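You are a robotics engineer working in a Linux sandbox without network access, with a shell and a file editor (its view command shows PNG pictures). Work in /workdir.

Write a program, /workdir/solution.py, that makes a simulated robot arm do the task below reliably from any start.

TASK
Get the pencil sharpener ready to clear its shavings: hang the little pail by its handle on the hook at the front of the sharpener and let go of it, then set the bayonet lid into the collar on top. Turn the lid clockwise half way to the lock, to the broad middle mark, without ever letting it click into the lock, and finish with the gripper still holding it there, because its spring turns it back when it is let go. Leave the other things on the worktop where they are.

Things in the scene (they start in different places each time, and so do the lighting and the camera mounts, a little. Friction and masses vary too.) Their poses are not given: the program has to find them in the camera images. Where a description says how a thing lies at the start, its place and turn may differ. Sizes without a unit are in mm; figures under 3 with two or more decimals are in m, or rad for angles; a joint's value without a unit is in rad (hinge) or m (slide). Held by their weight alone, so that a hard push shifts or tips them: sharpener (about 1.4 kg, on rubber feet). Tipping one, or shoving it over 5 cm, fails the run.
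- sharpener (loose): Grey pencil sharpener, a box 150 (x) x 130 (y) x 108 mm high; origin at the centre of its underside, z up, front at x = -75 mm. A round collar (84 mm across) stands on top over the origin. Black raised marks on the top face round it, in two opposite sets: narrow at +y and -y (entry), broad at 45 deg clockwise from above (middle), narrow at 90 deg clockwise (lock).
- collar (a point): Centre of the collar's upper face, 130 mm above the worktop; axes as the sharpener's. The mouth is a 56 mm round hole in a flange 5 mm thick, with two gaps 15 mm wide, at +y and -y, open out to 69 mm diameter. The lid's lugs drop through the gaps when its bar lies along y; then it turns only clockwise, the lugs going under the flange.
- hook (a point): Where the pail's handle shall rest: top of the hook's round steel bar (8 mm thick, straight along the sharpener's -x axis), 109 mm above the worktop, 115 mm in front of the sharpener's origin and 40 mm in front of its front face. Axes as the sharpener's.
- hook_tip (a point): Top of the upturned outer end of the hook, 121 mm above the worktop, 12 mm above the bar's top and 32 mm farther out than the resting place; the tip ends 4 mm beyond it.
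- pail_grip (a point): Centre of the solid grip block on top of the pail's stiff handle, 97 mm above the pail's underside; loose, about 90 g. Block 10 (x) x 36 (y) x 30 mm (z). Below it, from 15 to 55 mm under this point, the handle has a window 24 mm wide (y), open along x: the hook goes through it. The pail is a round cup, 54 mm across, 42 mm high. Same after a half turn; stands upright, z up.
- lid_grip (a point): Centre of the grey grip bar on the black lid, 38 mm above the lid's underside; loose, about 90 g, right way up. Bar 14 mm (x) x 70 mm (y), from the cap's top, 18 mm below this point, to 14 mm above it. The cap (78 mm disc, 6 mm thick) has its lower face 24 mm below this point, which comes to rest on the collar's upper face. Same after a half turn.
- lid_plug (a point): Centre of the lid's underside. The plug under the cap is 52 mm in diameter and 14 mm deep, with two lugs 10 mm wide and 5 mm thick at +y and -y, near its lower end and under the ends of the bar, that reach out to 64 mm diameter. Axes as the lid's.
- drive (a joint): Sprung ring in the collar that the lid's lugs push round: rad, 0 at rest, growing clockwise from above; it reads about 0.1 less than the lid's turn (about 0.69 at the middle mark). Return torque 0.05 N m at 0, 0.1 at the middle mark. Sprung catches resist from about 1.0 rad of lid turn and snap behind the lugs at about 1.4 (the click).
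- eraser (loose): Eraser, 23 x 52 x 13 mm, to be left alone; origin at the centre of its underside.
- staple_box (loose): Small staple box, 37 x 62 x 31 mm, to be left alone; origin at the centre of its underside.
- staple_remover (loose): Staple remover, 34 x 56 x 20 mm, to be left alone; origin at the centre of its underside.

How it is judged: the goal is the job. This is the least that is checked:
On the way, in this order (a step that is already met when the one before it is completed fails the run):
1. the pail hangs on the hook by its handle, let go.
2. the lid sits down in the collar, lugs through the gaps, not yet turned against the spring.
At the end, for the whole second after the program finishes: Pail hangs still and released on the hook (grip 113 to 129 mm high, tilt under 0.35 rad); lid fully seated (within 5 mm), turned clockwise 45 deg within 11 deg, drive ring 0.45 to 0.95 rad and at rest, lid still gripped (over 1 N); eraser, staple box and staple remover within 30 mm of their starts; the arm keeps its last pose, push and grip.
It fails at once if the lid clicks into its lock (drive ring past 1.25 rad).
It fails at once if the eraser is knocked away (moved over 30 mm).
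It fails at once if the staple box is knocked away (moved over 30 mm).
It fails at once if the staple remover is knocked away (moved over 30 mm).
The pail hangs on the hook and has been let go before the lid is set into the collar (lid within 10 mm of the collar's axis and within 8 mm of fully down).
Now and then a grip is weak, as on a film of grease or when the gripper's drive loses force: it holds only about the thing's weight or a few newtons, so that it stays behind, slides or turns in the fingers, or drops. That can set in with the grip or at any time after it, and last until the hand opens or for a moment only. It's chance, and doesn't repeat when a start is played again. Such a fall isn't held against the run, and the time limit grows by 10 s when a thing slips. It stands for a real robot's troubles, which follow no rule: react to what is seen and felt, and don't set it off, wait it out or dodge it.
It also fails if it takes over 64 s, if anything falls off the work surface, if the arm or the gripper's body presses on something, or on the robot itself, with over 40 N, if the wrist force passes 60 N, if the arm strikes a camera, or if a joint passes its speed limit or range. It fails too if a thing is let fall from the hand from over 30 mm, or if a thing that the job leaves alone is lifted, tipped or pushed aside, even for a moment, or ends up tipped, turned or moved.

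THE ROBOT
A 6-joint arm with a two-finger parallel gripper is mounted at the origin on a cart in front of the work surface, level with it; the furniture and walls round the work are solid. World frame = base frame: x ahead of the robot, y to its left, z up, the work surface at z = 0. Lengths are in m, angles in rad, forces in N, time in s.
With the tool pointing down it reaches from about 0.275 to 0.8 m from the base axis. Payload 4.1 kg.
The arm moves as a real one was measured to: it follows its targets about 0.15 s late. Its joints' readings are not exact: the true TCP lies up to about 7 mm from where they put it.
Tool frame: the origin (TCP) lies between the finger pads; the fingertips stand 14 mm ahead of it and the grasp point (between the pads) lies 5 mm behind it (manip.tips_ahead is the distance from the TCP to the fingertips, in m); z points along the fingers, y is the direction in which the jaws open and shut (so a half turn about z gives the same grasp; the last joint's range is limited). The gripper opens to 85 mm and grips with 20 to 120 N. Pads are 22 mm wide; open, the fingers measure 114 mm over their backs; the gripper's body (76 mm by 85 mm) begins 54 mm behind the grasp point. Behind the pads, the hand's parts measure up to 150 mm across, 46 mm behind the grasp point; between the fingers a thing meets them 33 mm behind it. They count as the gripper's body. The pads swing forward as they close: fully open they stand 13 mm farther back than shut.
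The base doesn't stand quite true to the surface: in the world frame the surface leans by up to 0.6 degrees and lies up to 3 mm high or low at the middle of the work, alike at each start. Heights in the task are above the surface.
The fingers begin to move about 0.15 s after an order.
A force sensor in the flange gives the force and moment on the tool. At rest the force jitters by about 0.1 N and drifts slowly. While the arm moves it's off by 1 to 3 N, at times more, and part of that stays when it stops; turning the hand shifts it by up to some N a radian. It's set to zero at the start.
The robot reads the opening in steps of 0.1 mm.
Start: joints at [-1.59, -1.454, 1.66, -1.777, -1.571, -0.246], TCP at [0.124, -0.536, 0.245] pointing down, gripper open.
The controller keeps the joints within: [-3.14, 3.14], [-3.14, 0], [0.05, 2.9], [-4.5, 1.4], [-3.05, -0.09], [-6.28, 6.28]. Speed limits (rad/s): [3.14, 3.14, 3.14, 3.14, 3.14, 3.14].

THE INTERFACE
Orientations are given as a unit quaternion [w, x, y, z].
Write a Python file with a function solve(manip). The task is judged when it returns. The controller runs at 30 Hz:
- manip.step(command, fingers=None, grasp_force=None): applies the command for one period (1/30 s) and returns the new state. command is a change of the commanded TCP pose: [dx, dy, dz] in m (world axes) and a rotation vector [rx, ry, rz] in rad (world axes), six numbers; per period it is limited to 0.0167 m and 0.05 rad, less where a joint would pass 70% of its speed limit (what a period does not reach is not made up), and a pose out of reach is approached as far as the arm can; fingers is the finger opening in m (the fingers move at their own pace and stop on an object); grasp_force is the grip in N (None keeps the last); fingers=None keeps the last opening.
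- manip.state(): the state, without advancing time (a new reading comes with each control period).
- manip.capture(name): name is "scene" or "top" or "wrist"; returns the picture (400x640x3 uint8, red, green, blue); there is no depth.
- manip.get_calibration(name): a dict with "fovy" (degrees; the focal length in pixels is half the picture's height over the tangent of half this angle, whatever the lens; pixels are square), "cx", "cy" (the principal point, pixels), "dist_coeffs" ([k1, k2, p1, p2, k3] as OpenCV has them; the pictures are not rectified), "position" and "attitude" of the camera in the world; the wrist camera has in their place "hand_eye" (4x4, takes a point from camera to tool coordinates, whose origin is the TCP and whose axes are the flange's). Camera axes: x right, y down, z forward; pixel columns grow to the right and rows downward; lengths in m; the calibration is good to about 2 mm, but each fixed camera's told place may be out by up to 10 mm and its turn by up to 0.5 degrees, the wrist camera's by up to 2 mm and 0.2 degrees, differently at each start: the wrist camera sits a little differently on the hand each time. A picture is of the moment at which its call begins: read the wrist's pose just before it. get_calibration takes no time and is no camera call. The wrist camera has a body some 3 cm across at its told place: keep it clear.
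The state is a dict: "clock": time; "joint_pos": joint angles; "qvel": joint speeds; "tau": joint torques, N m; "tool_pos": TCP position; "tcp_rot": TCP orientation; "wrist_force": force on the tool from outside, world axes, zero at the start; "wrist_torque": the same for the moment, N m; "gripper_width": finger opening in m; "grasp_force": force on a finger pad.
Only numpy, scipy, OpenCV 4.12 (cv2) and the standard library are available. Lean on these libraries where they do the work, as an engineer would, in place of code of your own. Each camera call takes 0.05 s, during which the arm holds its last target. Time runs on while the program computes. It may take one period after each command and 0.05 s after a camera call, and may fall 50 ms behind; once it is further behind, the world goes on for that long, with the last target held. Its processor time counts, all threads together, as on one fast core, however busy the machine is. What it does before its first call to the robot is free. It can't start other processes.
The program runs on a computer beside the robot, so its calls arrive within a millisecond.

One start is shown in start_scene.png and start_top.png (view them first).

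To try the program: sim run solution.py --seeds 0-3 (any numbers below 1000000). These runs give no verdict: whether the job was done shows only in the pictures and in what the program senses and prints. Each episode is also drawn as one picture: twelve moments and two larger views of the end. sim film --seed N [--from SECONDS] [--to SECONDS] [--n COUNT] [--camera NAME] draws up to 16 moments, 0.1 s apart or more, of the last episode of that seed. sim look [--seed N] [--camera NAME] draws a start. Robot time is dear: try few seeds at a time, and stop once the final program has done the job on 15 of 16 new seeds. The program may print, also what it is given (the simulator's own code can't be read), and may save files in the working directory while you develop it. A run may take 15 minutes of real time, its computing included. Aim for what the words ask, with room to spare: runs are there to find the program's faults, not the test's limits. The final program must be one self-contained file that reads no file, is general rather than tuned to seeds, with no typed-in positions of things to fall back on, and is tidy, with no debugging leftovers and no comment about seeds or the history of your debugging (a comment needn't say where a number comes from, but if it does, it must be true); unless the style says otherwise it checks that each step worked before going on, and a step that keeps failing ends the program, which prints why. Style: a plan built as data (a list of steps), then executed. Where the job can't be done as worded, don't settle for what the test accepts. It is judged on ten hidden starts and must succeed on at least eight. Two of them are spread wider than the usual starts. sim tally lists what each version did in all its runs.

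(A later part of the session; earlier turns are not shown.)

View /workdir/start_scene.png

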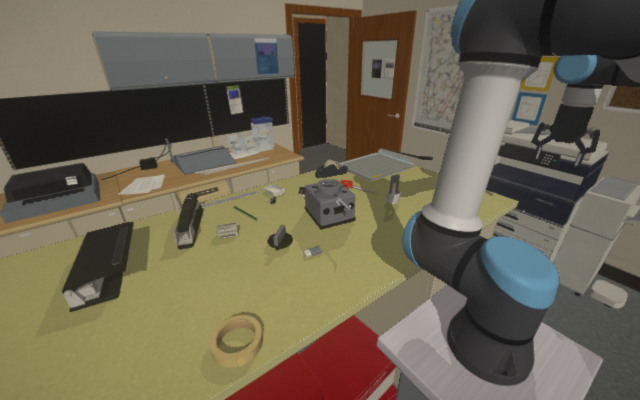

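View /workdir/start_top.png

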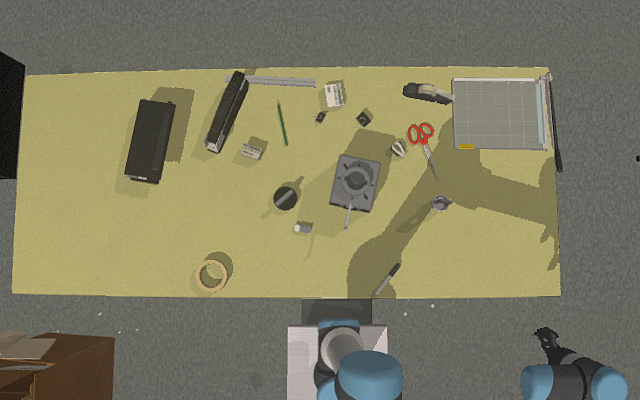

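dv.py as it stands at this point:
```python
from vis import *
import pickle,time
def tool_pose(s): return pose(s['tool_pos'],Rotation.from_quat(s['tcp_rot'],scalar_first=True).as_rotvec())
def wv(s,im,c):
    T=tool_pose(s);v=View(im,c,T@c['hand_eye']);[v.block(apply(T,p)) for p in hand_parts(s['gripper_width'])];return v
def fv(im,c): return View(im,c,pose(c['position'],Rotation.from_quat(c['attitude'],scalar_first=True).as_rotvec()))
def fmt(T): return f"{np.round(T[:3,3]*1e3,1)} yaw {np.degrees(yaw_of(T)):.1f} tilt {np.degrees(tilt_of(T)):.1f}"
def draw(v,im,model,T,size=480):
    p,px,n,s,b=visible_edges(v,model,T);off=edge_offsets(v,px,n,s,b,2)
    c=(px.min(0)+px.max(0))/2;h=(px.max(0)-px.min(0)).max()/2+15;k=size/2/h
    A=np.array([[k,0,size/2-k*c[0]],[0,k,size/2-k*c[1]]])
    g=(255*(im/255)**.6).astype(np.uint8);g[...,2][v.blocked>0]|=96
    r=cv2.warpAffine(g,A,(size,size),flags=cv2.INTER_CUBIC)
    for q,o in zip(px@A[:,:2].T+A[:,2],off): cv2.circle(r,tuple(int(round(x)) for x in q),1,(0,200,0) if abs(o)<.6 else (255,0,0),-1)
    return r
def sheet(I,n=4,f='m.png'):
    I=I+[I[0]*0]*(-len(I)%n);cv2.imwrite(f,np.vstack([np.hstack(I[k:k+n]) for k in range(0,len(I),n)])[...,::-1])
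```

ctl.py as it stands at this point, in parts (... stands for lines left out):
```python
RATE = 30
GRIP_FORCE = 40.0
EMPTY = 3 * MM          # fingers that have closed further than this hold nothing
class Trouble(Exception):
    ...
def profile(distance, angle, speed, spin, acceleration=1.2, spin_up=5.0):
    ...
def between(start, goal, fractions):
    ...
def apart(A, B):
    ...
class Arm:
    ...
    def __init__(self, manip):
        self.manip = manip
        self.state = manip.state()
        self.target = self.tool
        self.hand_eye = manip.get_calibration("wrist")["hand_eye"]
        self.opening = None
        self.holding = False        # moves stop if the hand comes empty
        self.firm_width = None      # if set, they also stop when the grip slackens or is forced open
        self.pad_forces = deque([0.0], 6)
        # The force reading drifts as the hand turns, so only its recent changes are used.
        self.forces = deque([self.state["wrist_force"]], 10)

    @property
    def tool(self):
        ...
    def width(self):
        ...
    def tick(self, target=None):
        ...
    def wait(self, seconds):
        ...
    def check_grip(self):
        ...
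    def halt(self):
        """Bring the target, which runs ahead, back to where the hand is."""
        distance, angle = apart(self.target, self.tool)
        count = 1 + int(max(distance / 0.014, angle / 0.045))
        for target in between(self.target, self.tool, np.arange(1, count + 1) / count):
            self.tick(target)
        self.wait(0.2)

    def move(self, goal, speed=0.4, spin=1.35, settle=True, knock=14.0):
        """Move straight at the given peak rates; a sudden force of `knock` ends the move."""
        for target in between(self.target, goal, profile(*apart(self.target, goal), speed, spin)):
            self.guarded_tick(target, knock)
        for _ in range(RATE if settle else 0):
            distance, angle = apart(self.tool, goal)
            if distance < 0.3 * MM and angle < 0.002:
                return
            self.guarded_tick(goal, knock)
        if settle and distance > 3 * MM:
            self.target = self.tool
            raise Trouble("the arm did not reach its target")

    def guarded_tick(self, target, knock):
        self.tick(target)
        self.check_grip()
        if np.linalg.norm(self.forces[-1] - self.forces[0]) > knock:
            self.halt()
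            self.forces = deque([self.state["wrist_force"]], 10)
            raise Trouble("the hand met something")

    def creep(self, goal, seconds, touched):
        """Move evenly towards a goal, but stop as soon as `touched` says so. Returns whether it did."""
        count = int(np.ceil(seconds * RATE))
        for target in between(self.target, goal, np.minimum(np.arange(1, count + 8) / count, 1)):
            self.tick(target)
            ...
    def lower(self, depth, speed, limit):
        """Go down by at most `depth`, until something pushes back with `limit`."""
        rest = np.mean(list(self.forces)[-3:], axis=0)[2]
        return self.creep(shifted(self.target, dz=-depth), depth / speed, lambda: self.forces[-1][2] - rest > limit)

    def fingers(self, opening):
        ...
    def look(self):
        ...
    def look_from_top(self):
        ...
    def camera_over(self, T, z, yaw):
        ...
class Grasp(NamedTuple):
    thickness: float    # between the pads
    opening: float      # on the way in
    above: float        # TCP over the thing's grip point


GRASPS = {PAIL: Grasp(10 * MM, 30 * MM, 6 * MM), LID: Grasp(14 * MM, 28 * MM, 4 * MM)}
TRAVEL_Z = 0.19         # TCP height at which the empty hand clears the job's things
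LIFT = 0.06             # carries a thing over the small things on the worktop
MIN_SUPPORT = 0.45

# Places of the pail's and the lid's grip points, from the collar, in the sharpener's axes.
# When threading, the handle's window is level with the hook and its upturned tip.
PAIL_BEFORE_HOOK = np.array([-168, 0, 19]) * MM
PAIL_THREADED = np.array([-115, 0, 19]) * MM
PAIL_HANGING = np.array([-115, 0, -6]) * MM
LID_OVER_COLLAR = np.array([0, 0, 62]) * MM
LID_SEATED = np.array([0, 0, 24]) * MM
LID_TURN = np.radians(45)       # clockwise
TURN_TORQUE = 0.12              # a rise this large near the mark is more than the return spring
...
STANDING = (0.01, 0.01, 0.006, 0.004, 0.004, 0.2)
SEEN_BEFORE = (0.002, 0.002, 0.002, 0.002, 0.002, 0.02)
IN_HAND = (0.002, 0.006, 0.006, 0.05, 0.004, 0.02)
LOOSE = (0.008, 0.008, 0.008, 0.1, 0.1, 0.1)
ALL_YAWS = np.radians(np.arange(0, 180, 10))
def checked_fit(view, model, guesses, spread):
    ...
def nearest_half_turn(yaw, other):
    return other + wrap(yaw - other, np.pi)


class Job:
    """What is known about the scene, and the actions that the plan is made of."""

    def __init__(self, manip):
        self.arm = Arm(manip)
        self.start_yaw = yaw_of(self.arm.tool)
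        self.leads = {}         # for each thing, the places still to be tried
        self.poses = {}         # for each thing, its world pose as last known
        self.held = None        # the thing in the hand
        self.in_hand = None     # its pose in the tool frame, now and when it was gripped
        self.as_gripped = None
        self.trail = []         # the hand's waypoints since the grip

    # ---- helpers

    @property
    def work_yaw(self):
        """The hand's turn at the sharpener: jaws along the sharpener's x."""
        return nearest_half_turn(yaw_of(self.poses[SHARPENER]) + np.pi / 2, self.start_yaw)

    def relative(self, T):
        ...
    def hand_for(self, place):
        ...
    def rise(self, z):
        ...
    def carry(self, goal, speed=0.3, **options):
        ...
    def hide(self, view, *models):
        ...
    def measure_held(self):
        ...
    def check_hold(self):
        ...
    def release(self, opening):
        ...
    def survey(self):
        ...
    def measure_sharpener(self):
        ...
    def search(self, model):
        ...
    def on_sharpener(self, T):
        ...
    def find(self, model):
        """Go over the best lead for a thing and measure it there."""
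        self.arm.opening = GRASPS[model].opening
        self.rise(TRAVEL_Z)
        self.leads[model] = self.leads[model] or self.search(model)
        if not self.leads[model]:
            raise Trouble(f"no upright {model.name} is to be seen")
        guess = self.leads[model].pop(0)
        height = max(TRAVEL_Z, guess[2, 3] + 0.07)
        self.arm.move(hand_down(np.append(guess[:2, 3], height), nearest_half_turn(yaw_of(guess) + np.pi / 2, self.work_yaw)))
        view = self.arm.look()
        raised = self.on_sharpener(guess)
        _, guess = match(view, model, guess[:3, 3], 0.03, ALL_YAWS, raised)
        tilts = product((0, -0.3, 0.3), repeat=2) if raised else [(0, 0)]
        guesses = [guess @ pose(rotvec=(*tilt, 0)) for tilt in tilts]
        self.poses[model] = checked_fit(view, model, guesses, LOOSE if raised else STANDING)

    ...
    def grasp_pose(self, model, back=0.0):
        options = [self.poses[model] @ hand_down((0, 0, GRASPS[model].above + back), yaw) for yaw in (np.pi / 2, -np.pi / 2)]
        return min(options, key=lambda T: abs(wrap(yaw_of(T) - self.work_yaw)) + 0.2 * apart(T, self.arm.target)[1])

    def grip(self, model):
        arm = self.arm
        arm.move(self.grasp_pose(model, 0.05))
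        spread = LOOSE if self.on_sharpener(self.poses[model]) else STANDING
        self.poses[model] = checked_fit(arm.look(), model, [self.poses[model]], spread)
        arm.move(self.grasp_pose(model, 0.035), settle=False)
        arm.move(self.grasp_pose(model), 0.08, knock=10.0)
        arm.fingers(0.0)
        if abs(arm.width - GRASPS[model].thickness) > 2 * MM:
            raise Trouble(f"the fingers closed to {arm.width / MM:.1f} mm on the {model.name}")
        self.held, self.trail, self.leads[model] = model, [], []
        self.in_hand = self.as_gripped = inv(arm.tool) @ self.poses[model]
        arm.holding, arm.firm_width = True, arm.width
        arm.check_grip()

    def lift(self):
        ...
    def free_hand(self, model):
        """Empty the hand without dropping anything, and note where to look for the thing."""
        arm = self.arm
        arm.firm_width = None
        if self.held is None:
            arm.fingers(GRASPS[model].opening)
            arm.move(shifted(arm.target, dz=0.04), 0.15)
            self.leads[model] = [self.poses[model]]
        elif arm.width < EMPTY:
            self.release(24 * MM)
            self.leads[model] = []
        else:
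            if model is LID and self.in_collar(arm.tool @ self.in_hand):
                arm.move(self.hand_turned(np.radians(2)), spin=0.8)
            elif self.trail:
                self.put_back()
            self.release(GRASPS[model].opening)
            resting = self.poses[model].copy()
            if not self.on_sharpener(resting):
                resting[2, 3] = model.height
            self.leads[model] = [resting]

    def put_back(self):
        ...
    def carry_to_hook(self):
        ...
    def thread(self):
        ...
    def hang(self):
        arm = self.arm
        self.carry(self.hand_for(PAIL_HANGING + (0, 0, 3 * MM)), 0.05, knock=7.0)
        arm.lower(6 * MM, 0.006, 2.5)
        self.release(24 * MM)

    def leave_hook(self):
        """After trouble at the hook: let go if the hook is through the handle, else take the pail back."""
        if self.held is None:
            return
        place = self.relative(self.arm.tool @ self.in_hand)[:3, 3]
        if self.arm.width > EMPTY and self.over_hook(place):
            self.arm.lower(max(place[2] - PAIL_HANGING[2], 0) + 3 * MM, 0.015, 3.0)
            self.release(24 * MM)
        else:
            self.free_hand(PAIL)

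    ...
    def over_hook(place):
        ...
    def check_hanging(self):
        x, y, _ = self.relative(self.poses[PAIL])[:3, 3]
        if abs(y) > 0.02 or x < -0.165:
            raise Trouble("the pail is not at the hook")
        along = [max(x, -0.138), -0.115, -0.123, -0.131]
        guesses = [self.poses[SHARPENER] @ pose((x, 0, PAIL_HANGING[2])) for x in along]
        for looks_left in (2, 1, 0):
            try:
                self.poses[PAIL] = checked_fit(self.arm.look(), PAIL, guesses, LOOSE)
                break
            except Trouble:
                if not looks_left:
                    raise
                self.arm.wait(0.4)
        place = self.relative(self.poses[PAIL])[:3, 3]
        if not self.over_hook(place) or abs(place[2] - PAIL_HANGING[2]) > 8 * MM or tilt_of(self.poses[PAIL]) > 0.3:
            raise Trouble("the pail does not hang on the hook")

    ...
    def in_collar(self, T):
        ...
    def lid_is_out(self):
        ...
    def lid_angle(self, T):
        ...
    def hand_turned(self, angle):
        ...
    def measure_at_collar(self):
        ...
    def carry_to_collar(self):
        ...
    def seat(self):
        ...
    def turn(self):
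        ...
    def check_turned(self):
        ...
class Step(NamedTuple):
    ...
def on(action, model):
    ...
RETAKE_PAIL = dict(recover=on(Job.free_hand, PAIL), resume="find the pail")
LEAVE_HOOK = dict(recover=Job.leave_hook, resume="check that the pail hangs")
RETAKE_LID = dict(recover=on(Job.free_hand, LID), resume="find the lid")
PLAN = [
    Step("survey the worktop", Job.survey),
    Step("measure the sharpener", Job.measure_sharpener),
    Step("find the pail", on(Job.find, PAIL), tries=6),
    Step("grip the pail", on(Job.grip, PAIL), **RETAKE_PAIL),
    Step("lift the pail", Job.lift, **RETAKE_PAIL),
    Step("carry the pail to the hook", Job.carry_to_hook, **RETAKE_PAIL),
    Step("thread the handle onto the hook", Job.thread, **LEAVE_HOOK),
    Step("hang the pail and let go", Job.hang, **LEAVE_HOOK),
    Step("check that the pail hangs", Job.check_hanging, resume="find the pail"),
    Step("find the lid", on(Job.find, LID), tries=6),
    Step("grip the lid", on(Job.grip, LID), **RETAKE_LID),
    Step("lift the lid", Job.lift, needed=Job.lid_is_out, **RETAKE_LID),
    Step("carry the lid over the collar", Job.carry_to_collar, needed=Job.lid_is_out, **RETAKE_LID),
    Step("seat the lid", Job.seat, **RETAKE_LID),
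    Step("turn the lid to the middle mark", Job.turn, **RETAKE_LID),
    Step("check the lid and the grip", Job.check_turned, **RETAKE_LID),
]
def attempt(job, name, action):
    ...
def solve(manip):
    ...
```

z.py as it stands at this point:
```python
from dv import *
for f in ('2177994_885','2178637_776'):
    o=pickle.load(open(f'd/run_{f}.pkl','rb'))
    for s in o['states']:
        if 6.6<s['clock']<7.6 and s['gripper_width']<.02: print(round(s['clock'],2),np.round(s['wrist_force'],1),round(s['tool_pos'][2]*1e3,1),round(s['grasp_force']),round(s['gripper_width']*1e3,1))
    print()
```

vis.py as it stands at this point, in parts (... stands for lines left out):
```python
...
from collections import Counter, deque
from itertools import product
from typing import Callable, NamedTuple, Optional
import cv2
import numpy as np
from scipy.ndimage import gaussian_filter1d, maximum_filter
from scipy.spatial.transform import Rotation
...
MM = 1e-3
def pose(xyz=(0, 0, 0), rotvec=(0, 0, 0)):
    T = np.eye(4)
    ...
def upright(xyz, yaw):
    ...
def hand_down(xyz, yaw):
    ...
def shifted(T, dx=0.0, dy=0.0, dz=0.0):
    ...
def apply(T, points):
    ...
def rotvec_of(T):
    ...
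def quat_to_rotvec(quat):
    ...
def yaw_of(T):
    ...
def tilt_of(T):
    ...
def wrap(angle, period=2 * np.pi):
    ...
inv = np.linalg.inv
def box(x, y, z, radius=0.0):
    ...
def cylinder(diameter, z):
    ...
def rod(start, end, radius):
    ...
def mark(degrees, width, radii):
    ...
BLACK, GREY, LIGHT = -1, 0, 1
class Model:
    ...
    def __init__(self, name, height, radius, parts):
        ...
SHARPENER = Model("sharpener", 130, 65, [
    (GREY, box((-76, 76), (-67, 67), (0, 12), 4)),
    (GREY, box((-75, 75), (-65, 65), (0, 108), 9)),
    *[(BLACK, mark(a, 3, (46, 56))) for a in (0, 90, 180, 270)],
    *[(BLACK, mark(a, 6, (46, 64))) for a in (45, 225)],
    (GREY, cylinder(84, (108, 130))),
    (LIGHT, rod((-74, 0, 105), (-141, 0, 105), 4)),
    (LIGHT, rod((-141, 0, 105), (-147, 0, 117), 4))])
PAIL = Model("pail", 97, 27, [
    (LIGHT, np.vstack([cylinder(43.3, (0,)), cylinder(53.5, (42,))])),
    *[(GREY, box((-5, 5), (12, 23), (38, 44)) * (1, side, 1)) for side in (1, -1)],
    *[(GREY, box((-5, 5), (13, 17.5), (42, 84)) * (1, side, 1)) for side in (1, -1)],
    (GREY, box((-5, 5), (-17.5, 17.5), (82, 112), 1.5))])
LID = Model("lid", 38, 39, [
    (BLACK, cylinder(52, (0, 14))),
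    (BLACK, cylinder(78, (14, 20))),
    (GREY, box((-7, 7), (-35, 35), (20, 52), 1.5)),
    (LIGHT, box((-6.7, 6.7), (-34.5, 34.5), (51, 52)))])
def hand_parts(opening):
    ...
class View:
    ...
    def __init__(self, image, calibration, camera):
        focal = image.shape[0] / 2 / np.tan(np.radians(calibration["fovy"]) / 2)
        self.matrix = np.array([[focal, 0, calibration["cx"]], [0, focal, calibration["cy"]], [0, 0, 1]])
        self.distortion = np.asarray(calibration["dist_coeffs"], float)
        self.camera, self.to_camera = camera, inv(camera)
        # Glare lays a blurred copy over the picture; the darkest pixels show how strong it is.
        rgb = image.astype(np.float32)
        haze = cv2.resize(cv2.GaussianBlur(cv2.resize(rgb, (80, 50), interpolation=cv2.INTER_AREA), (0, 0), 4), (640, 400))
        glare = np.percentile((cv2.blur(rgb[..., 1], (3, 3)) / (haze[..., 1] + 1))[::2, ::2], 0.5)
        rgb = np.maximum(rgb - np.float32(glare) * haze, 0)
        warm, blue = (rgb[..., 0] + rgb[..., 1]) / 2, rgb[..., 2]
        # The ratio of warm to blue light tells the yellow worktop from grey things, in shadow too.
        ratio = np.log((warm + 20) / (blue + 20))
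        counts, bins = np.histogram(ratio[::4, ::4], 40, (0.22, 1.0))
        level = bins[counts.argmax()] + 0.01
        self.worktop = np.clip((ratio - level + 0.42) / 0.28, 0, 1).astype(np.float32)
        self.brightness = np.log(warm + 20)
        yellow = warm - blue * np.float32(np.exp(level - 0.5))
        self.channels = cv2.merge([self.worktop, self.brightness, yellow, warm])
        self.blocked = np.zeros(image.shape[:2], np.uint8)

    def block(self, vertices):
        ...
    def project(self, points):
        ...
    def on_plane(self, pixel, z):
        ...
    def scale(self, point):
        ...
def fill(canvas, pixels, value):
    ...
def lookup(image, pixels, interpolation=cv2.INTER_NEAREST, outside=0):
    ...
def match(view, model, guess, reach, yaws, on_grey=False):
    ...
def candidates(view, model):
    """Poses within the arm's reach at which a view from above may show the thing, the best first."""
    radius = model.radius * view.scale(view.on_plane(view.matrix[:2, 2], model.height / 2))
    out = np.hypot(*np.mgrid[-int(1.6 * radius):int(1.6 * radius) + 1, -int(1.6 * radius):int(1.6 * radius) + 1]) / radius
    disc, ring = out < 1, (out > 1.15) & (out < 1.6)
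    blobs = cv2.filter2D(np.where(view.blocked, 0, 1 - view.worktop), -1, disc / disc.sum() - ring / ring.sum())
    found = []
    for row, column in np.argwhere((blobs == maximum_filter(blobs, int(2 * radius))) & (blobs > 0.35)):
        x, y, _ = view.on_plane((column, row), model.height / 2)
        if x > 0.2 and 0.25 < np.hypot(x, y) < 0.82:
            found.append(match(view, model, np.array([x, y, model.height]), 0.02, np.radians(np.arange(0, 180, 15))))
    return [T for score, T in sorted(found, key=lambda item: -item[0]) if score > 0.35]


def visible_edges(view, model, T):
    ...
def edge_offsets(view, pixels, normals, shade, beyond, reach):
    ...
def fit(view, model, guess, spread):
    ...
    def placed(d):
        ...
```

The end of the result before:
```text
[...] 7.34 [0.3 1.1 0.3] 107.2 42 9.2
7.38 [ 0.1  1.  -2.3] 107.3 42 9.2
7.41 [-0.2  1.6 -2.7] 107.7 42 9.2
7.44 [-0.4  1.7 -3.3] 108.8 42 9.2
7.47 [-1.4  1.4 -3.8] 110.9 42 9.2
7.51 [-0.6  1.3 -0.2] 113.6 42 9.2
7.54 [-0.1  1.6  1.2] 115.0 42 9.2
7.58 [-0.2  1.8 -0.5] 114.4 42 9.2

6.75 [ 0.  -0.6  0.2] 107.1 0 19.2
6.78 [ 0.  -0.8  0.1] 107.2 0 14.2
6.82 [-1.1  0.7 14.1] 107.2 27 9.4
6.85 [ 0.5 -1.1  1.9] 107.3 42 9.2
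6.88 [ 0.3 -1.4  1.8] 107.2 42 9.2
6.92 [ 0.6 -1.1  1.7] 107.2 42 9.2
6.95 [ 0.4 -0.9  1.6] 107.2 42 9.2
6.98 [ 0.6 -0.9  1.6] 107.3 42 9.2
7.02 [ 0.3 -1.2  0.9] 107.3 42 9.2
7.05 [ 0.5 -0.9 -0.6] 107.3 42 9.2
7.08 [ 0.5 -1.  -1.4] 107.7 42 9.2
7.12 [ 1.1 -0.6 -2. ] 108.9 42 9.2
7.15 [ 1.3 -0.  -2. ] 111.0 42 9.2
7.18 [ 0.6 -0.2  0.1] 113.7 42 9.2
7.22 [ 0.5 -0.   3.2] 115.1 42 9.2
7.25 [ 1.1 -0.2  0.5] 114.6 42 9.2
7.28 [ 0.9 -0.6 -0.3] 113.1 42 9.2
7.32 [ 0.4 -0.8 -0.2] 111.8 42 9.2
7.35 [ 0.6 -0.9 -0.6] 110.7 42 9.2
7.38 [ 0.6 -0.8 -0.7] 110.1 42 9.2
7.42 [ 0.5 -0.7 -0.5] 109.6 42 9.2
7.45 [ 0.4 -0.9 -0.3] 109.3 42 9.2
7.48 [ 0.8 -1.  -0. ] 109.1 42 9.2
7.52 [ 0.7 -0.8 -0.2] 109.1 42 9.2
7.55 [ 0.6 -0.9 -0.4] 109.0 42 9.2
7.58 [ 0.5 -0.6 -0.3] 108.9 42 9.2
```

```bash
cd /workdir; python3 - <<'E'
s=open('ctl.py').read()
s=s.replace('deque([self.state["wrist_force"]], 10)\n\n    @property','deque([self.state["wrist_force"]], 15)\n\n    @property')
s=s.replace('''np.linalg.norm(self.forces[-1] - self.forces[0]) > knock:
            self.halt()
            self.forces = deque([self.state["wrist_force"]], 10)
''','''np.linalg.norm(self.forces[-1] - np.median(self.forces, axis=0)) > knock:
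            self.halt()
''')
s=s.replace("        self.wait(0.2)\n","        self.wait(0.3)\n")
s=s.replace("rest = np.mean(list(self.forces)[-3:], axis=0)[2]","rest = np.median(self.forces, axis=0)[2]")
open('ctl.py','w').write(s)
E
cat > inj.py <<'E'
# FAULTS: list of (step name, delay, duration, opening), each fired once
_attempt=attempt; CUR={'name':None,'t0':0}; ACTIVE=[]
def attempt(job,name,action):
    CUR.update(name=name,t0=job.arm.state['clock']); return _attempt(job,name,action)
def INJECT(s,f,g):
    if FAULTS and CUR['name'].startswith(FAULTS[0][0]) and s.t-CUR['t0']>=FAULTS[0][1]:
        n,_,d,w=FAULTS.pop(0); ACTIVE[:]=[s.t+d,w]; print(f"{s.t:5.1f} INJECT {n}")
    if ACTIVE and s.t<ACTIVE[0] and f==0: return ACTIVE[1],g
    return f,g
E
run(){ (cat vis.py ctl.py harness.py inj.py; echo "FAULTS=$2") > dev_$1.py; sim run dev_$1.py --seeds $1; }
run 9 "[('lift the pail',0,.6,.014),('turn',.9,.6,.026)]"
run 112 "[('thread',1.0,.3,.013),('seat',.1,.3,.017)]"
run 10 "[('carry the pail',.7,.3,.013)]"
run 11 "[('carry the lid',1.2,.3,.017)]"
```

```text
seed 9: ran (49.76 s, 0.71 s of it while the program computed)
  peaks (forces smoothed over 0.04 s; joint_speed as a share of its limit): {'wrist_N': 14.09, 'joint_speed': 0.56}
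  printed:
      7.4 INJECT lift the pail
      7.6 s  lift the pail: the grip is weak (42.0 N at 13.6 mm)
     30.1 INJECT turn
     30.3 s  turn the lid to the middle mark: the grip is weak (40.6 N at 19.3 mm)
     39.1 s  check the lid and the grip: the lid slid 6 mm and turned 0.02 rad in the fingers
    the lid is held at 43.8 deg
     48.5 s  done
    sup s0.94 p0.88 p0.88 p0.89 p0.86 p0.94 p0.93 p0.84 p0.84 l0.92 l0.70 l0.65 l0.65 s0.84 l0.71 l0.73 l0.78 l0.70 l0.66 l0.71 l0.80 l0.69 l0.72 s0.83
    d/run_2184361_885.pkl
seed 9 drawn, picture: /workdir/pics/film_22_9.png
1 run
seed 112: ran (40.67 s, 0.75 s of it while the program computed)
  peaks (forces smoothed over 0.04 s; joint_speed as a share of its limit): {'wrist_N': 20.74, 'joint_speed': 0.51}
  printed:
     11.1 INJECT thread
     12.0 s  hang the pail and let go: the hand met something
     20.0 INJECT seat
     20.2 s  seat the lid: the grip is weak (41.0 N at 16.8 mm)
     20.6 s  recover: the hand has come empty
     26.4 s  seat the lid: the grip is weak (2.8 N at 14.0 mm)
     31.2 s  seat the lid: the grip is weak (2.7 N at 14.0 mm)
    the lid is held at 42.7 deg
     39.4 s  done
    sup s0.95 p0.89 p0.93 p0.98 p0.95 p0.80 p0.80 l0.74 l0.89 l0.84 l0.76 s0.93 l0.82 l0.81 l0.71 l0.79 l0.71 l0.83 l0.76 l0.90 s0.85
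    d/run_2185854_776.pkl
seed 112 drawn, picture: /workdir/pics/film_23_112.png
1 run
seed 10: ran (36.85 s, 0.58 s of it while the program computed)
  peaks (forces smoothed over 0.04 s; joint_speed as a share of its limit): {'wrist_N': 9.66, 'joint_speed': 0.55}
  printed:
      8.6 INJECT carry the pail
      8.8 s  carry the pail to the hook: the grip is weak (43.9 N at 12.8 mm)
      9.2 s  recover: the hand has come empty
    the lid is held at 43.4 deg
     35.5 s  done
    sup s0.94 p0.90 p0.96 p0.94 p0.91 p0.94 p0.94 p0.96 p0.82 p0.81 l1.00 l0.88 l0.70 l0.89 s0.82 l0.91 l0.91 s0.82
    d/run_2186741_698.pkl
seed 10 drawn, picture: /workdir/pics/film_24_10.png
1 run
seed 11: ran (27.11 s, 0.71 s of it while the program computed)
  peaks (forces smoothed over 0.04 s; joint_speed as a share of its limit): {'wrist_N': 4.58, 'joint_speed': 0.48}
  printed:
     20.1 INJECT carry the lid
     20.3 s  carry the lid over the collar: the grip is weak (41.0 N at 16.8 mm)
     20.7 s  recover: the hand has come empty
     24.1 s  find the lid: the lid is not seen where expected (edge support 0.11)
     25.3 s  find the lid: the lid is not seen where expected (edge support 0.23)
     25.4 s  find the lid: the lid is not seen where expected (edge support 0.32)
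     25.5 s  find the lid: the lid is not seen where expected (edge support 0.33)
     25.6 s  find the lid: the lid is not seen where expected (edge support 0.22)
     25.8 s  find the lid: the lid is not seen where expected (edge support 0.22)
    giving up: 'find the lid' failed 6 times
    sup s0.94 p0.92 p0.93 p0.94 p0.93 p0.82 p0.88 l0.88 l0.96 l0.80 l0.11 l0.23 l0.32 l0.33 l0.22 l0.22
    d/run_2187571_331.pkl
seed 11 drawn, picture: /workdir/pics/film_25_11.png
1 run
```

```bash
cd /workdir; cat > z.py <<'E'
from dv import *
I=[]
for f,a,b in (('2187571_331',19,25.4),('2185854_776',10.5,13.9),('2185854_776',21,24.9),('2186741_698',9,13),('2184361_885',37,40)):
    o=pickle.load(open(f'd/run_{f}.pkl','rb'))
    for n,s,im in o['imgs']:
        if a<s['clock']<b: im=im.copy();cv2.putText(im,f"{f} {s['clock']:.1f}",(4,20),0,.7,(255,0,255),2);I.append(im)
sheet(I,3)
o=pickle.load(open(f'd/run_2184361_885.pkl','rb'))
for i,n,g,T,su,sp in o['fits']:
    s=o['imgs'][i][1]
    if s['clock']>28: print(round(s['clock'],1),n,round(su,2),fmt(T),np.round((inv(tool_pose(s))@T)[:3,3]*1e3,1))
for s in o['states'][::3]:
    if 35<s['clock']<39.2: print(round(s['clock'],2),np.round(s['wrist_force'],1),round(s['wrist_torque'][2],2),round(s['tool_pos'][2]*1e3,1),round(s['grasp_force']),round(s['gripper_width']*1e3,1))
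o=pickle.load(open(f'd/run_2185854_776.pkl','rb'))
for s in o['states'][::2]:
    if 11<s['clock']<12.8 or 26<s['clock']<26.8: print(round(s['clock'],2),np.round(s['wrist_force'],1),round(s['tool_pos'][2]*1e3,1),round(s['grasp_force']),round(s['gripper_width']*1e3,1))
E
python3 z.py
```

View /workdir/m.png

```text
29.1 lid 0.71 [554.7 -95.5 156.1] yaw 9.2 tilt 0.1 [-0.3 -0.2  3.6]
33.2 lid 0.72 [554.8 -94.8 155.2] yaw 6.7 tilt 0.4 [-0.8 -0.1 71.2]
33.2 lid 0.72 [554.8 -94.8 155.2] yaw 6.8 tilt 0.4 [-0.8 -0.1 71.2]
33.2 lid 0.72 [554.8 -94.8 155.2] yaw 6.7 tilt 0.4 [-0.8 -0.1 71.2]
33.2 lid 0.73 [554.8 -94.8 155.2] yaw 6.7 tilt 0.5 [-0.8 -0.1 71.2]
33.2 lid 0.73 [554.8 -94.8 155.2] yaw 6.8 tilt 0.6 [-0.8 -0.1 71.2]
33.2 lid 0.73 [554.8 -94.8 155.2] yaw 6.6 tilt 0.5 [-0.8 -0.1 71.2]
33.2 lid 0.72 [554.8 -94.8 155.1] yaw 6.7 tilt 0.3 [-0.8 -0.1 71.3]
33.2 lid 0.71 [554.8 -94.8 155.1] yaw 6.8 tilt 0.3 [-0.8 -0.1 71.3]
33.2 lid 0.71 [554.8 -94.8 155.1] yaw 6.7 tilt 0.3 [-0.8 -0.1 71.2]
33.8 lid 0.78 [554.8 -94.8 155.3] yaw 6.8 tilt 0.4 [-0.  -0.1 54.2]
35.8 lid 0.7 [555.  -94.8 155.9] yaw 7.0 tilt 0.2 [-0.1 -0.1 -0.4]
39.1 lid 0.66 [555.1 -94.9 157.4] yaw -34.7 tilt 1.2 [-0.1 -0.3 -2. ]
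42.3 lid 0.71 [555.  -95.5 155. ] yaw 6.9 tilt 0.2 [ 0.4  0.2 72.3]
42.3 lid 0.71 [555.  -95.5 155. ] yaw 7.0 tilt 0.2 [ 0.4  0.2 72.4]
42.3 lid 0.7 [555.  -95.5 155. ] yaw 6.9 tilt 0.1 [ 0.4  0.2 72.3]
42.3 lid 0.71 [555.  -95.4 155. ] yaw 6.9 tilt 0.3 [ 0.4  0.2 72.3]
42.3 lid 0.71 [555.  -95.4 155. ] yaw 7.0 tilt 0.3 [ 0.4  0.2 72.3]
42.3 lid 0.71 [555.  -95.4 155. ] yaw 6.9 tilt 0.3 [ 0.4  0.2 72.3]
42.3 lid 0.71 [555.  -95.5 155. ] yaw 7.0 tilt 0.1 [ 0.4  0.2 72.3]
42.3 lid 0.71 [555.  -95.5 154.9] yaw 7.0 tilt 0.1 [ 0.4  0.2 72.4]
42.3 lid 0.71 [555.1 -95.5 155. ] yaw 6.9 tilt 0.0 [ 0.4  0.2 72.3]
43.0 lid 0.8 [555.  -95.4 155.1] yaw 7.2 tilt 0.2 [-0.1 -0.1 54.1]
45.1 lid 0.69 [555.2 -95.5 156.1] yaw 7.2 tilt 0.3 [ 0.  -0.2  3.4]
48.4 lid 0.72 [555.1 -95.4 157.4] yaw -34.7 tilt 1.2 [-0.1 -0.2  2.1]
48.4 sharpener 0.83 [554.6 -95.3 135. ] yaw 9.2 tilt 0.2 [ 0.   0.1 24.6]
35.06 [ 0.7 -0.8 -0.8] -0.01 159.4 0 26.6
35.16 [-0.2 -1.3  3.3] -0.04 159.4 43 13.3
35.26 [ 0.1 -0.6  0.9] -0.03 159.5 42 13.3
35.36 [-0.1 -0.7  1.6] -0.01 159.5 42 13.3
35.46 [-0.2 -0.7  0.7] -0.03 158.8 14 13.8
35.56 [-0.2 -0.7  0.6] -0.02 157.6 14 13.8
35.66 [-0.  -0.4  0.8] -0.0 156.2 14 13.8
35.76 [-0.3 -0.6  0.8] -0.02 155.7 14 13.8
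35.91 [-0.5 -0.6  0.8] -0.01 155.5 14 13.8
36.01 [-0.8 -1.   0.5] 0.02 155.4 14 13.8
36.11 [ 0.4 -1.3  0.6] 0.08 155.5 14 13.8
36.21 [-0.6 -1.2  0.2] 0.07 155.4 14 13.8
36.31 [-1.5 -1.2  1.1] 0.08 155.4 14 13.8
36.41 [-1.1 -2.2  0.6] 0.09 155.4 13 13.8
36.51 [-1.5 -2.4  0.7] 0.07 155.4 13 13.8
36.61 [-1.  -2.  -0.9] 0.06 155.4 13 13.8
36.71 [-1.3 -2.1 -0.9] 0.09 155.4 13 13.8
36.81 [-1.  -2.6 -0.5] 0.07 155.4 13 13.8
36.91 [-0.2 -2.5 -0.1] 0.08 155.4 13 13.8
37.01 [-1.5 -2.8  0. ] 0.07 155.4 13 13.8
37.11 [-1.7 -2.4  0.1] 0.07 155.3 13 13.8
37.21 [-2.  -2.7  0.5] 0.06 155.4 13 13.8
37.31 [-1.6 -2.4  0.4] 0.09 155.4 13 13.8
37.41 [-1.5 -2.3  0.3] 0.09 155.3 13 13.8
37.51 [-1.2 -3.  -0.1] 0.07 155.4 13 13.8
37.61 [-1.4 -3.  -0.4] 0.07 155.4 13 13.8
37.71 [-1.3 -2.3 -0.1] 0.08 155.4 13 13.8
37.81 [-1.1 -2.5 -0.7] 0.08 155.4 13 13.8
37.91 [-1.4 -2.8 -0.2] 0.07 155.4 13 13.8
38.01 [-1.3 -2.9 -0.2] 0.07 155.4 13 13.8
38.11 [-1.6 -3.4  0.1] 0.09 155.4 13 13.8
38.21 [-1.6 -2.8 -0.2] 0.1 155.4 14 13.8
38.31 [-1.6 -3.  -0. ] 0.15 155.4 15 13.8
38.41 [-1.4 -3.  -0.6] 0.19 155.4 14 14.0
38.51 [-1.7 -3.3 -0.9] 0.15 155.4 13 14.0
38.61 [-1.7 -3.1 -1.1] 0.15 155.4 12 14.0
38.71 [-1.7 -3.2 -1.1] 0.15 155.4 12 14.0
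38.81 [-1.7 -2.9 -0.9] 0.13 155.4 12 14.0
38.91 [-1.7 -3.2 -1.3] 0.14 155.4 12 14.0
39.01 [-1.7 -3.1 -1.3] 0.16 155.4 13 13.8
39.16 [-1.5 -3.  -1.3] 0.16 155.4 13 13.8
11.04 [-0.5 -1.1 -0.4] 159.0 42 9.2
11.11 [ 1.2 -1.1 -0.5] 159.0 42 9.2
11.18 [ 0.7 -0.5 -1.1] 158.9 42 9.2
11.24 [ 1.  -0.6 -0.7] 158.9 42 9.2
11.31 [ 0.9 -0.3 -0.3] 158.9 0 10.5
11.43 [ 0.7 -0.6 -0. ] 158.9 0 13.0
11.49 [ 0.4 -0.5  0.3] 158.8 0 13.0
11.56 [ 0.6 -0.7  0.3] 157.4 0 13.0
11.62 [ 0.7 -0.7  0.8] 155.2 0 11.6
11.69 [-6.5 -0.1 25.8] 153.1 41 7.8
11.76 [-3.1 -0.4 15.1] 152.4 40 7.8
11.82 [ 2.1 -2.  10.9] 153.5 39 7.7
11.89 [ 3.1 -1.8  9. ] 154.1 39 7.7
11.96 [ 3.  -1.9  6.9] 154.4 39 7.7
12.03 [ 2.8 -1.6  6.3] 154.5 39 7.7
12.09 [ 2.6 -1.7  8.2] 154.3 39 7.7
12.16 [ 1.2 -1.4 12.3] 154.0 40 7.7
12.22 [-0.9 -0.6 14.2] 153.5 40 7.7
12.29 [ 0.3 -1.6 12.3] 153.9 40 7.7
12.36 [ 0.6 -1.8  7.9] 154.4 39 7.7
12.43 [ 0.8 -1.5  6.9] 154.4 39 7.7
12.49 [ 0.5 -1.5  6.3] 154.5 39 7.7
12.56 [ 0.5 -1.5  6.1] 154.5 39 7.7
12.62 [ 0.6 -1.4  6.2] 154.5 39 7.7
12.69 [ 0.1 -1.6 -0.2] 154.3 0 13.7
12.76 [ 0.6 -1.4 -0.1] 154.0 0 23.0
26.06 [-0.9 -0.8  4.7] 158.9 43 13.3
26.12 [ 0.7 -1.   0. ] 158.4 5 14.0
26.19 [ 0.6 -0.9 -0.3] 158.5 3 14.0
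26.26 [ 0.2 -0.9 -0.3] 158.7 3 14.0
26.32 [ 0.1 -0.9 -0.3] 158.8 3 14.0
26.39 [ 0.3 -0.9 -0.5] 158.8 3 14.0
26.46 [ 0.4 -1.  -0.3] 158.8 3 14.0
26.52 [ 0.6 -1.  -0.7] 159.0 3 14.0
26.59 [ 0.4 -1.1 -0.3] 159.1 3 14.0
26.66 [ 0.5 -1.2 -0.1] 159.1 3 14.0
26.73 [ 0.8 -1.5 -0. ] 159.1 3 14.0
26.79 [ 0.4 -1.8  0.2] 159.2 3 14.0
```

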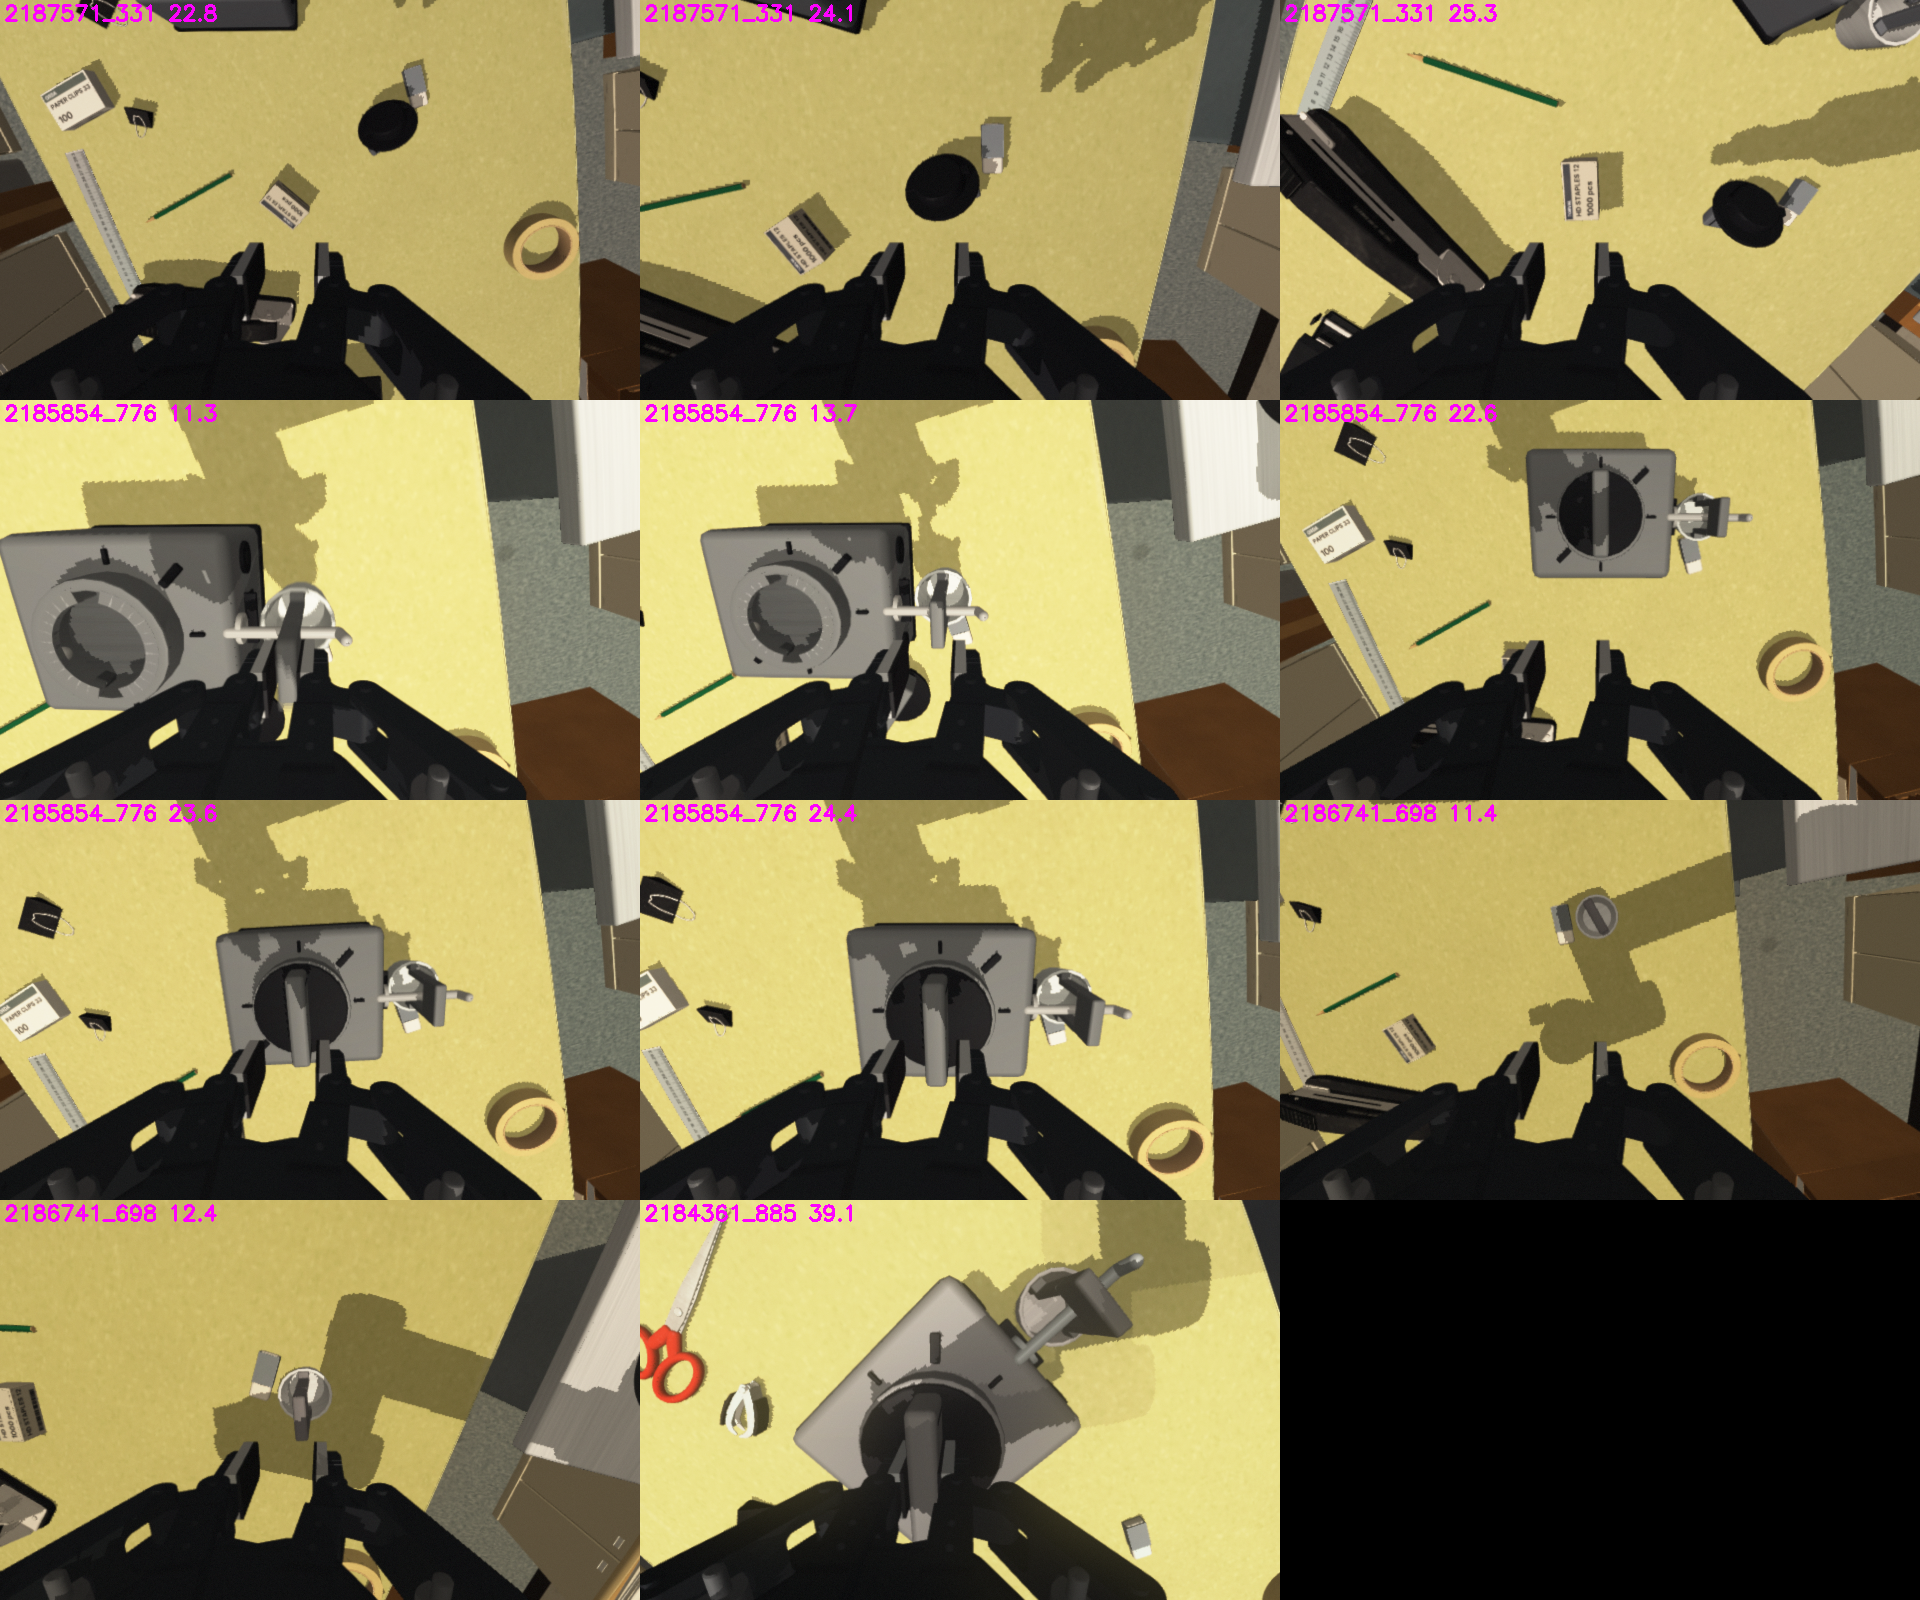

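```bash
cd /workdir; python3 - <<'E'
s=open('ctl.py').read()
a=s.index("    def move(self, goal");b=s.index("    def guarded_tick")
s=s[:a]+'''    def move(self, goal, speed=0.4, spin=1.35, settle=True, knock=14.0):
        """Move straight at the given peak rates; a sudden force of `knock` ends the move."""
        for _ in range(2):
            for target in between(self.target, goal, profile(*apart(self.target, goal), speed, spin)):
                self.guarded_tick(target, knock)
            if not settle or self.arrives(knock):
                return
            # The controller does not make up for commands that it had to cut short.
            self.target = self.tool
        raise Trouble("the arm did not reach its target")

    def arrives(self, knock):
        """Wait for the hand to catch up with its target. Returns whether it did."""
        for _ in range(20):
            distance, angle = apart(self.tool, self.target)
            if distance < 0.3 * MM and angle < 0.002:
                break
            self.guarded_tick(self.target, knock)
        return distance < 1.2 * MM and angle < 0.01

'''+s[b:]
s=s.replace('''        arm = self.arm
        self.carry(self.hand_for(PAIL_HANGING + (0, 0, 3 * MM)), 0.05, knock=7.0)
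        arm.lower(6 * MM, 0.006, 2.5)
        self.release(24 * MM)
''','''        """Lower the handle onto the hook by touch, gently, since a push there could tip the sharpener."""
        gap = self.relative(self.arm.target @ self.in_hand)[2, 3] - PAIL_HANGING[2]
        if gap < 3 * MM or not self.arm.lower(gap - 3 * MM, 0.015, 3.0):
            self.arm.lower(6 * MM, 0.006, 2.5)
        self.release(HOOK_OPENING)
''')
s=s.replace('''            self.arm.lower(max(place[2] - PAIL_HANGING[2], 0) + 3 * MM, 0.015, 3.0)
            self.release(24 * MM)
''','''            self.hang()
''')
s=s.replace("self.release(24 * MM)","self.release(HOOK_OPENING)")
s=s.replace("TRAVEL_Z = 0.19 ","HOOK_OPENING = 24 * MM  # keeps the outer finger short of the hook's tip\nTRAVEL_Z = 0.19 ")
s=s.replace('''        self.arm.move(hand_down(np.append(guess[:2, 3], height), nearest_half_turn(yaw_of(guess) + np.pi / 2, self.work_yaw)))
''','''        yaw = nearest_half_turn(yaw_of(guess) + np.pi / 2, self.work_yaw)
        self.arm.move(hand_down(np.append(guess[:2, 3], height), yaw))
''')
s=s.replace('''        options = [self.poses[model] @ hand_down((0, 0, GRASPS[model].above + back), yaw) for yaw in (np.pi / 2, -np.pi / 2)]
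''','''        """The hand's pose on a thing, or `back` short of it, with the jaws along the thing's x."""
        place = (0, 0, GRASPS[model].above + back)
        options = [self.poses[model] @ hand_down(place, yaw) for yaw in (np.pi / 2, -np.pi / 2)]
''')
s=s.replace('''        guesses = [self.poses[SHARPENER] @ pose((x, 0, PAIL_HANGING[2])) for x in along]
        for looks_left in (2, 1, 0):
''','''        guesses = [self.poses[SHARPENER] @ pose((out, 0, PAIL_HANGING[2])) for out in along]
        for looks_left in (2, 1, 0):    # a swinging pail may need another look
''')
s=s.replace("    # ---- helpers\n","    # ---- shared by the steps\n")
open('ctl.py','w').write(s)
s=open('vis.py').read()
s=s.replace('''        haze = cv2.resize(cv2.GaussianBlur(cv2.resize(rgb, (80, 50), interpolation=cv2.INTER_AREA), (0, 0), 4), (640, 400))
''','''        small = cv2.resize(rgb, None, fx=1 / 8, fy=1 / 8, interpolation=cv2.INTER_AREA)
        haze = cv2.resize(cv2.GaussianBlur(small, (0, 0), 4), image.shape[1::-1])
''')
s=s.replace('''    out = np.hypot(*np.mgrid[-int(1.6 * radius):int(1.6 * radius) + 1, -int(1.6 * radius):int(1.6 * radius) + 1]) / radius
''','''    half = int(1.6 * radius)
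    out = np.hypot(*np.mgrid[-half:half + 1, -half:half + 1]) / radius
''')
open('vis.py','w').write(s)
E
cat > post.py <<'E'
_s2=_solve
def _solve(m):
    J=[]; init=Job.__init__
    def i2(self,mm): init(self,mm); J.append(self)
    Job.__init__=i2; _s2(m); job=J[0]; P=[]
    for k in range(8):
        v=job.arm.look(); su,T=_fit(v,PAIL,job.poses[PAIL],LOOSE); P.append(np.r_[job.relative(T)[:3,3]*1e3,job.relative(T@pose((0,0,-.07)))[:2,3]*1e3]); job.arm.wait(.07)
    print('pail',np.round(np.mean(P,0),1),'ptp',np.round(np.ptp(P,0),2),'lid',np.round(job.relative(job.poses[LID])[:3,3]*1e3,1),'Tz',round(job.arm.state['wrist_torque'][2],2))
    im=[i[2].astype(float) for i in LOG['imgs'][-8:]]; print('img diff',[int((np.abs(cv2.blur(a-im[0],(3,3))).max(2)>12).sum()) for a in im])
E
cat vis.py ctl.py harness.py post.py > dev.py; sim run dev.py --seeds 12-15;  run(){ (cat vis.py ctl.py harness.py inj.py post.py; echo "FAULTS=$2") > dev_$1.py; sim run dev_$1.py --seeds $1; }
run 5 "[('thread',1.0,.3,.013)]"; awk 'length>120' vis.py ctl.py
```

```text
seed 12: ran (31.47 s, 1.01 s of it while the program computed)
  peaks (forces smoothed over 0.04 s; joint_speed as a share of its limit): {'wrist_N': 13.41, 'joint_speed': 0.51}
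  printed:
    the lid is held at 42.8 deg
     29.2 s  done
    pail [-114.8    0.6   -6.9 -114.7   -0.2] ptp [0.06 0.06 0.06 0.07 0.06] lid [ 0.7  0.5 22. ] Tz 0.23
    img diff [0, 0, 0, 0, 0, 0, 0, 0]
    sup s0.94 p0.96 p0.99 p0.99 p0.97 p0.86 p0.86 l0.99 l0.83 l0.78 l0.72 s0.89 l0.70 l0.74 s0.86
    d/run_2189624_258.pkl
seed 13: ran (30.6 s, 0.6 s of it while the program computed)
  peaks (forces smoothed over 0.04 s; joint_speed as a share of its limit): {'wrist_N': 13.54, 'joint_speed': 0.55}
  printed:
    the lid is held at 43.1 deg
     28.3 s  done
    pail [-115.    -0.2   -7.3 -115.1   -0. ] ptp [0.03 0.06 0.07 0.04 0.08] lid [ 0.2 -0.2 21.5] Tz 0.23
    img diff [0, 1, 0, 0, 0, 1, 0, 1]
    sup s0.94 p0.97 p0.98 p0.98 p0.92 p0.84 p0.89 l0.70 l0.77 l0.67 l0.73 s0.87 l0.79 l0.84 s0.85
    d/run_2189679_356.pkl
seed 14: ran (37.68 s, 0.7 s of it while the program computed)
  peaks (forces smoothed over 0.04 s; joint_speed as a share of its limit): {'wrist_N': 13.3, 'joint_speed': 0.47}
  printed:
      7.3 s  lift the pail: the grip is weak (7.5 N at 7.4 mm)
      7.3 s  recover: the hand has come empty
    the lid is held at 43.4 deg
     35.5 s  done
    pail [-1.151e+02  1.100e+00 -8.100e+00 -1.150e+02  1.000e-01] ptp [0.04 0.07 0.1  0.04 0.06] lid [ 0.4  0.5 21.4] Tz 0.22
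    img diff [0, 0, 0, 0, 0, 0, 0, 0]
    sup s0.93 p0.80 p0.88 p0.85 p0.91 p0.87 p0.89 p0.76 p0.83 l0.75 l0.83 l0.73 l0.79 s0.85 l0.87 l0.74 s0.84
    d/run_2189976_756.pkl
seed 15: ran (30.91 s, 0.68 s of it while the program computed)
  peaks (forces smoothed over 0.04 s; joint_speed as a share of its limit): {'wrist_N': 14.12, 'joint_speed': 0.5}
  printed:
    the lid is held at 42.9 deg
     28.7 s  done
    pail [-114.7    1.2   -7.2 -114.5   -0.2] ptp [0.07 0.06 0.05 0.06 0.06] lid [ 1.3  1.4 21.9] Tz 0.31
    img diff [0, 0, 0, 0, 0, 0, 0, 0]
    sup s0.94 p0.92 p0.93 p0.93 p0.94 p0.85 p0.82 l0.58 l0.64 l0.57 l0.58 s0.86 l0.58 l0.55 s0.83
    d/run_2189763_302.pkl
seed 12 drawn, picture: /workdir/pics/film_29_12.png
seed 13 drawn, picture: /workdir/pics/film_29_13.png
seed 14 drawn, picture: /workdir/pics/film_29_14.png
seed 15 drawn, picture: /workdir/pics/film_29_15.png
4 run
seed 5: ran (29.19 s, 0.39 s of it while the program computed)
  peaks (forces smoothed over 0.04 s; joint_speed as a share of its limit): {'wrist_N': 10.63, 'joint_speed': 0.35}
  printed:
     11.5 INJECT thread
    the lid is held at 43.2 deg
     26.9 s  done
    pail [-115.4    0.2   -7.5 -115.4   -0. ] ptp [0.07 0.08 0.09 0.09 0.08] lid [ 1.   0.3 21.4] Tz 0.15
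    img diff [0, 0, 0, 0, 0, 0, 0, 0]
    sup s0.94 p0.85 p0.90 p0.96 p0.98 p0.64 p0.88 l0.97 l0.72 l0.68 l0.64 s0.85 l0.59 l0.67 s0.84
    d/run_2190927_753.pkl
seed 5 drawn, picture: /workdir/pics/film_30_5.png
1 run
```

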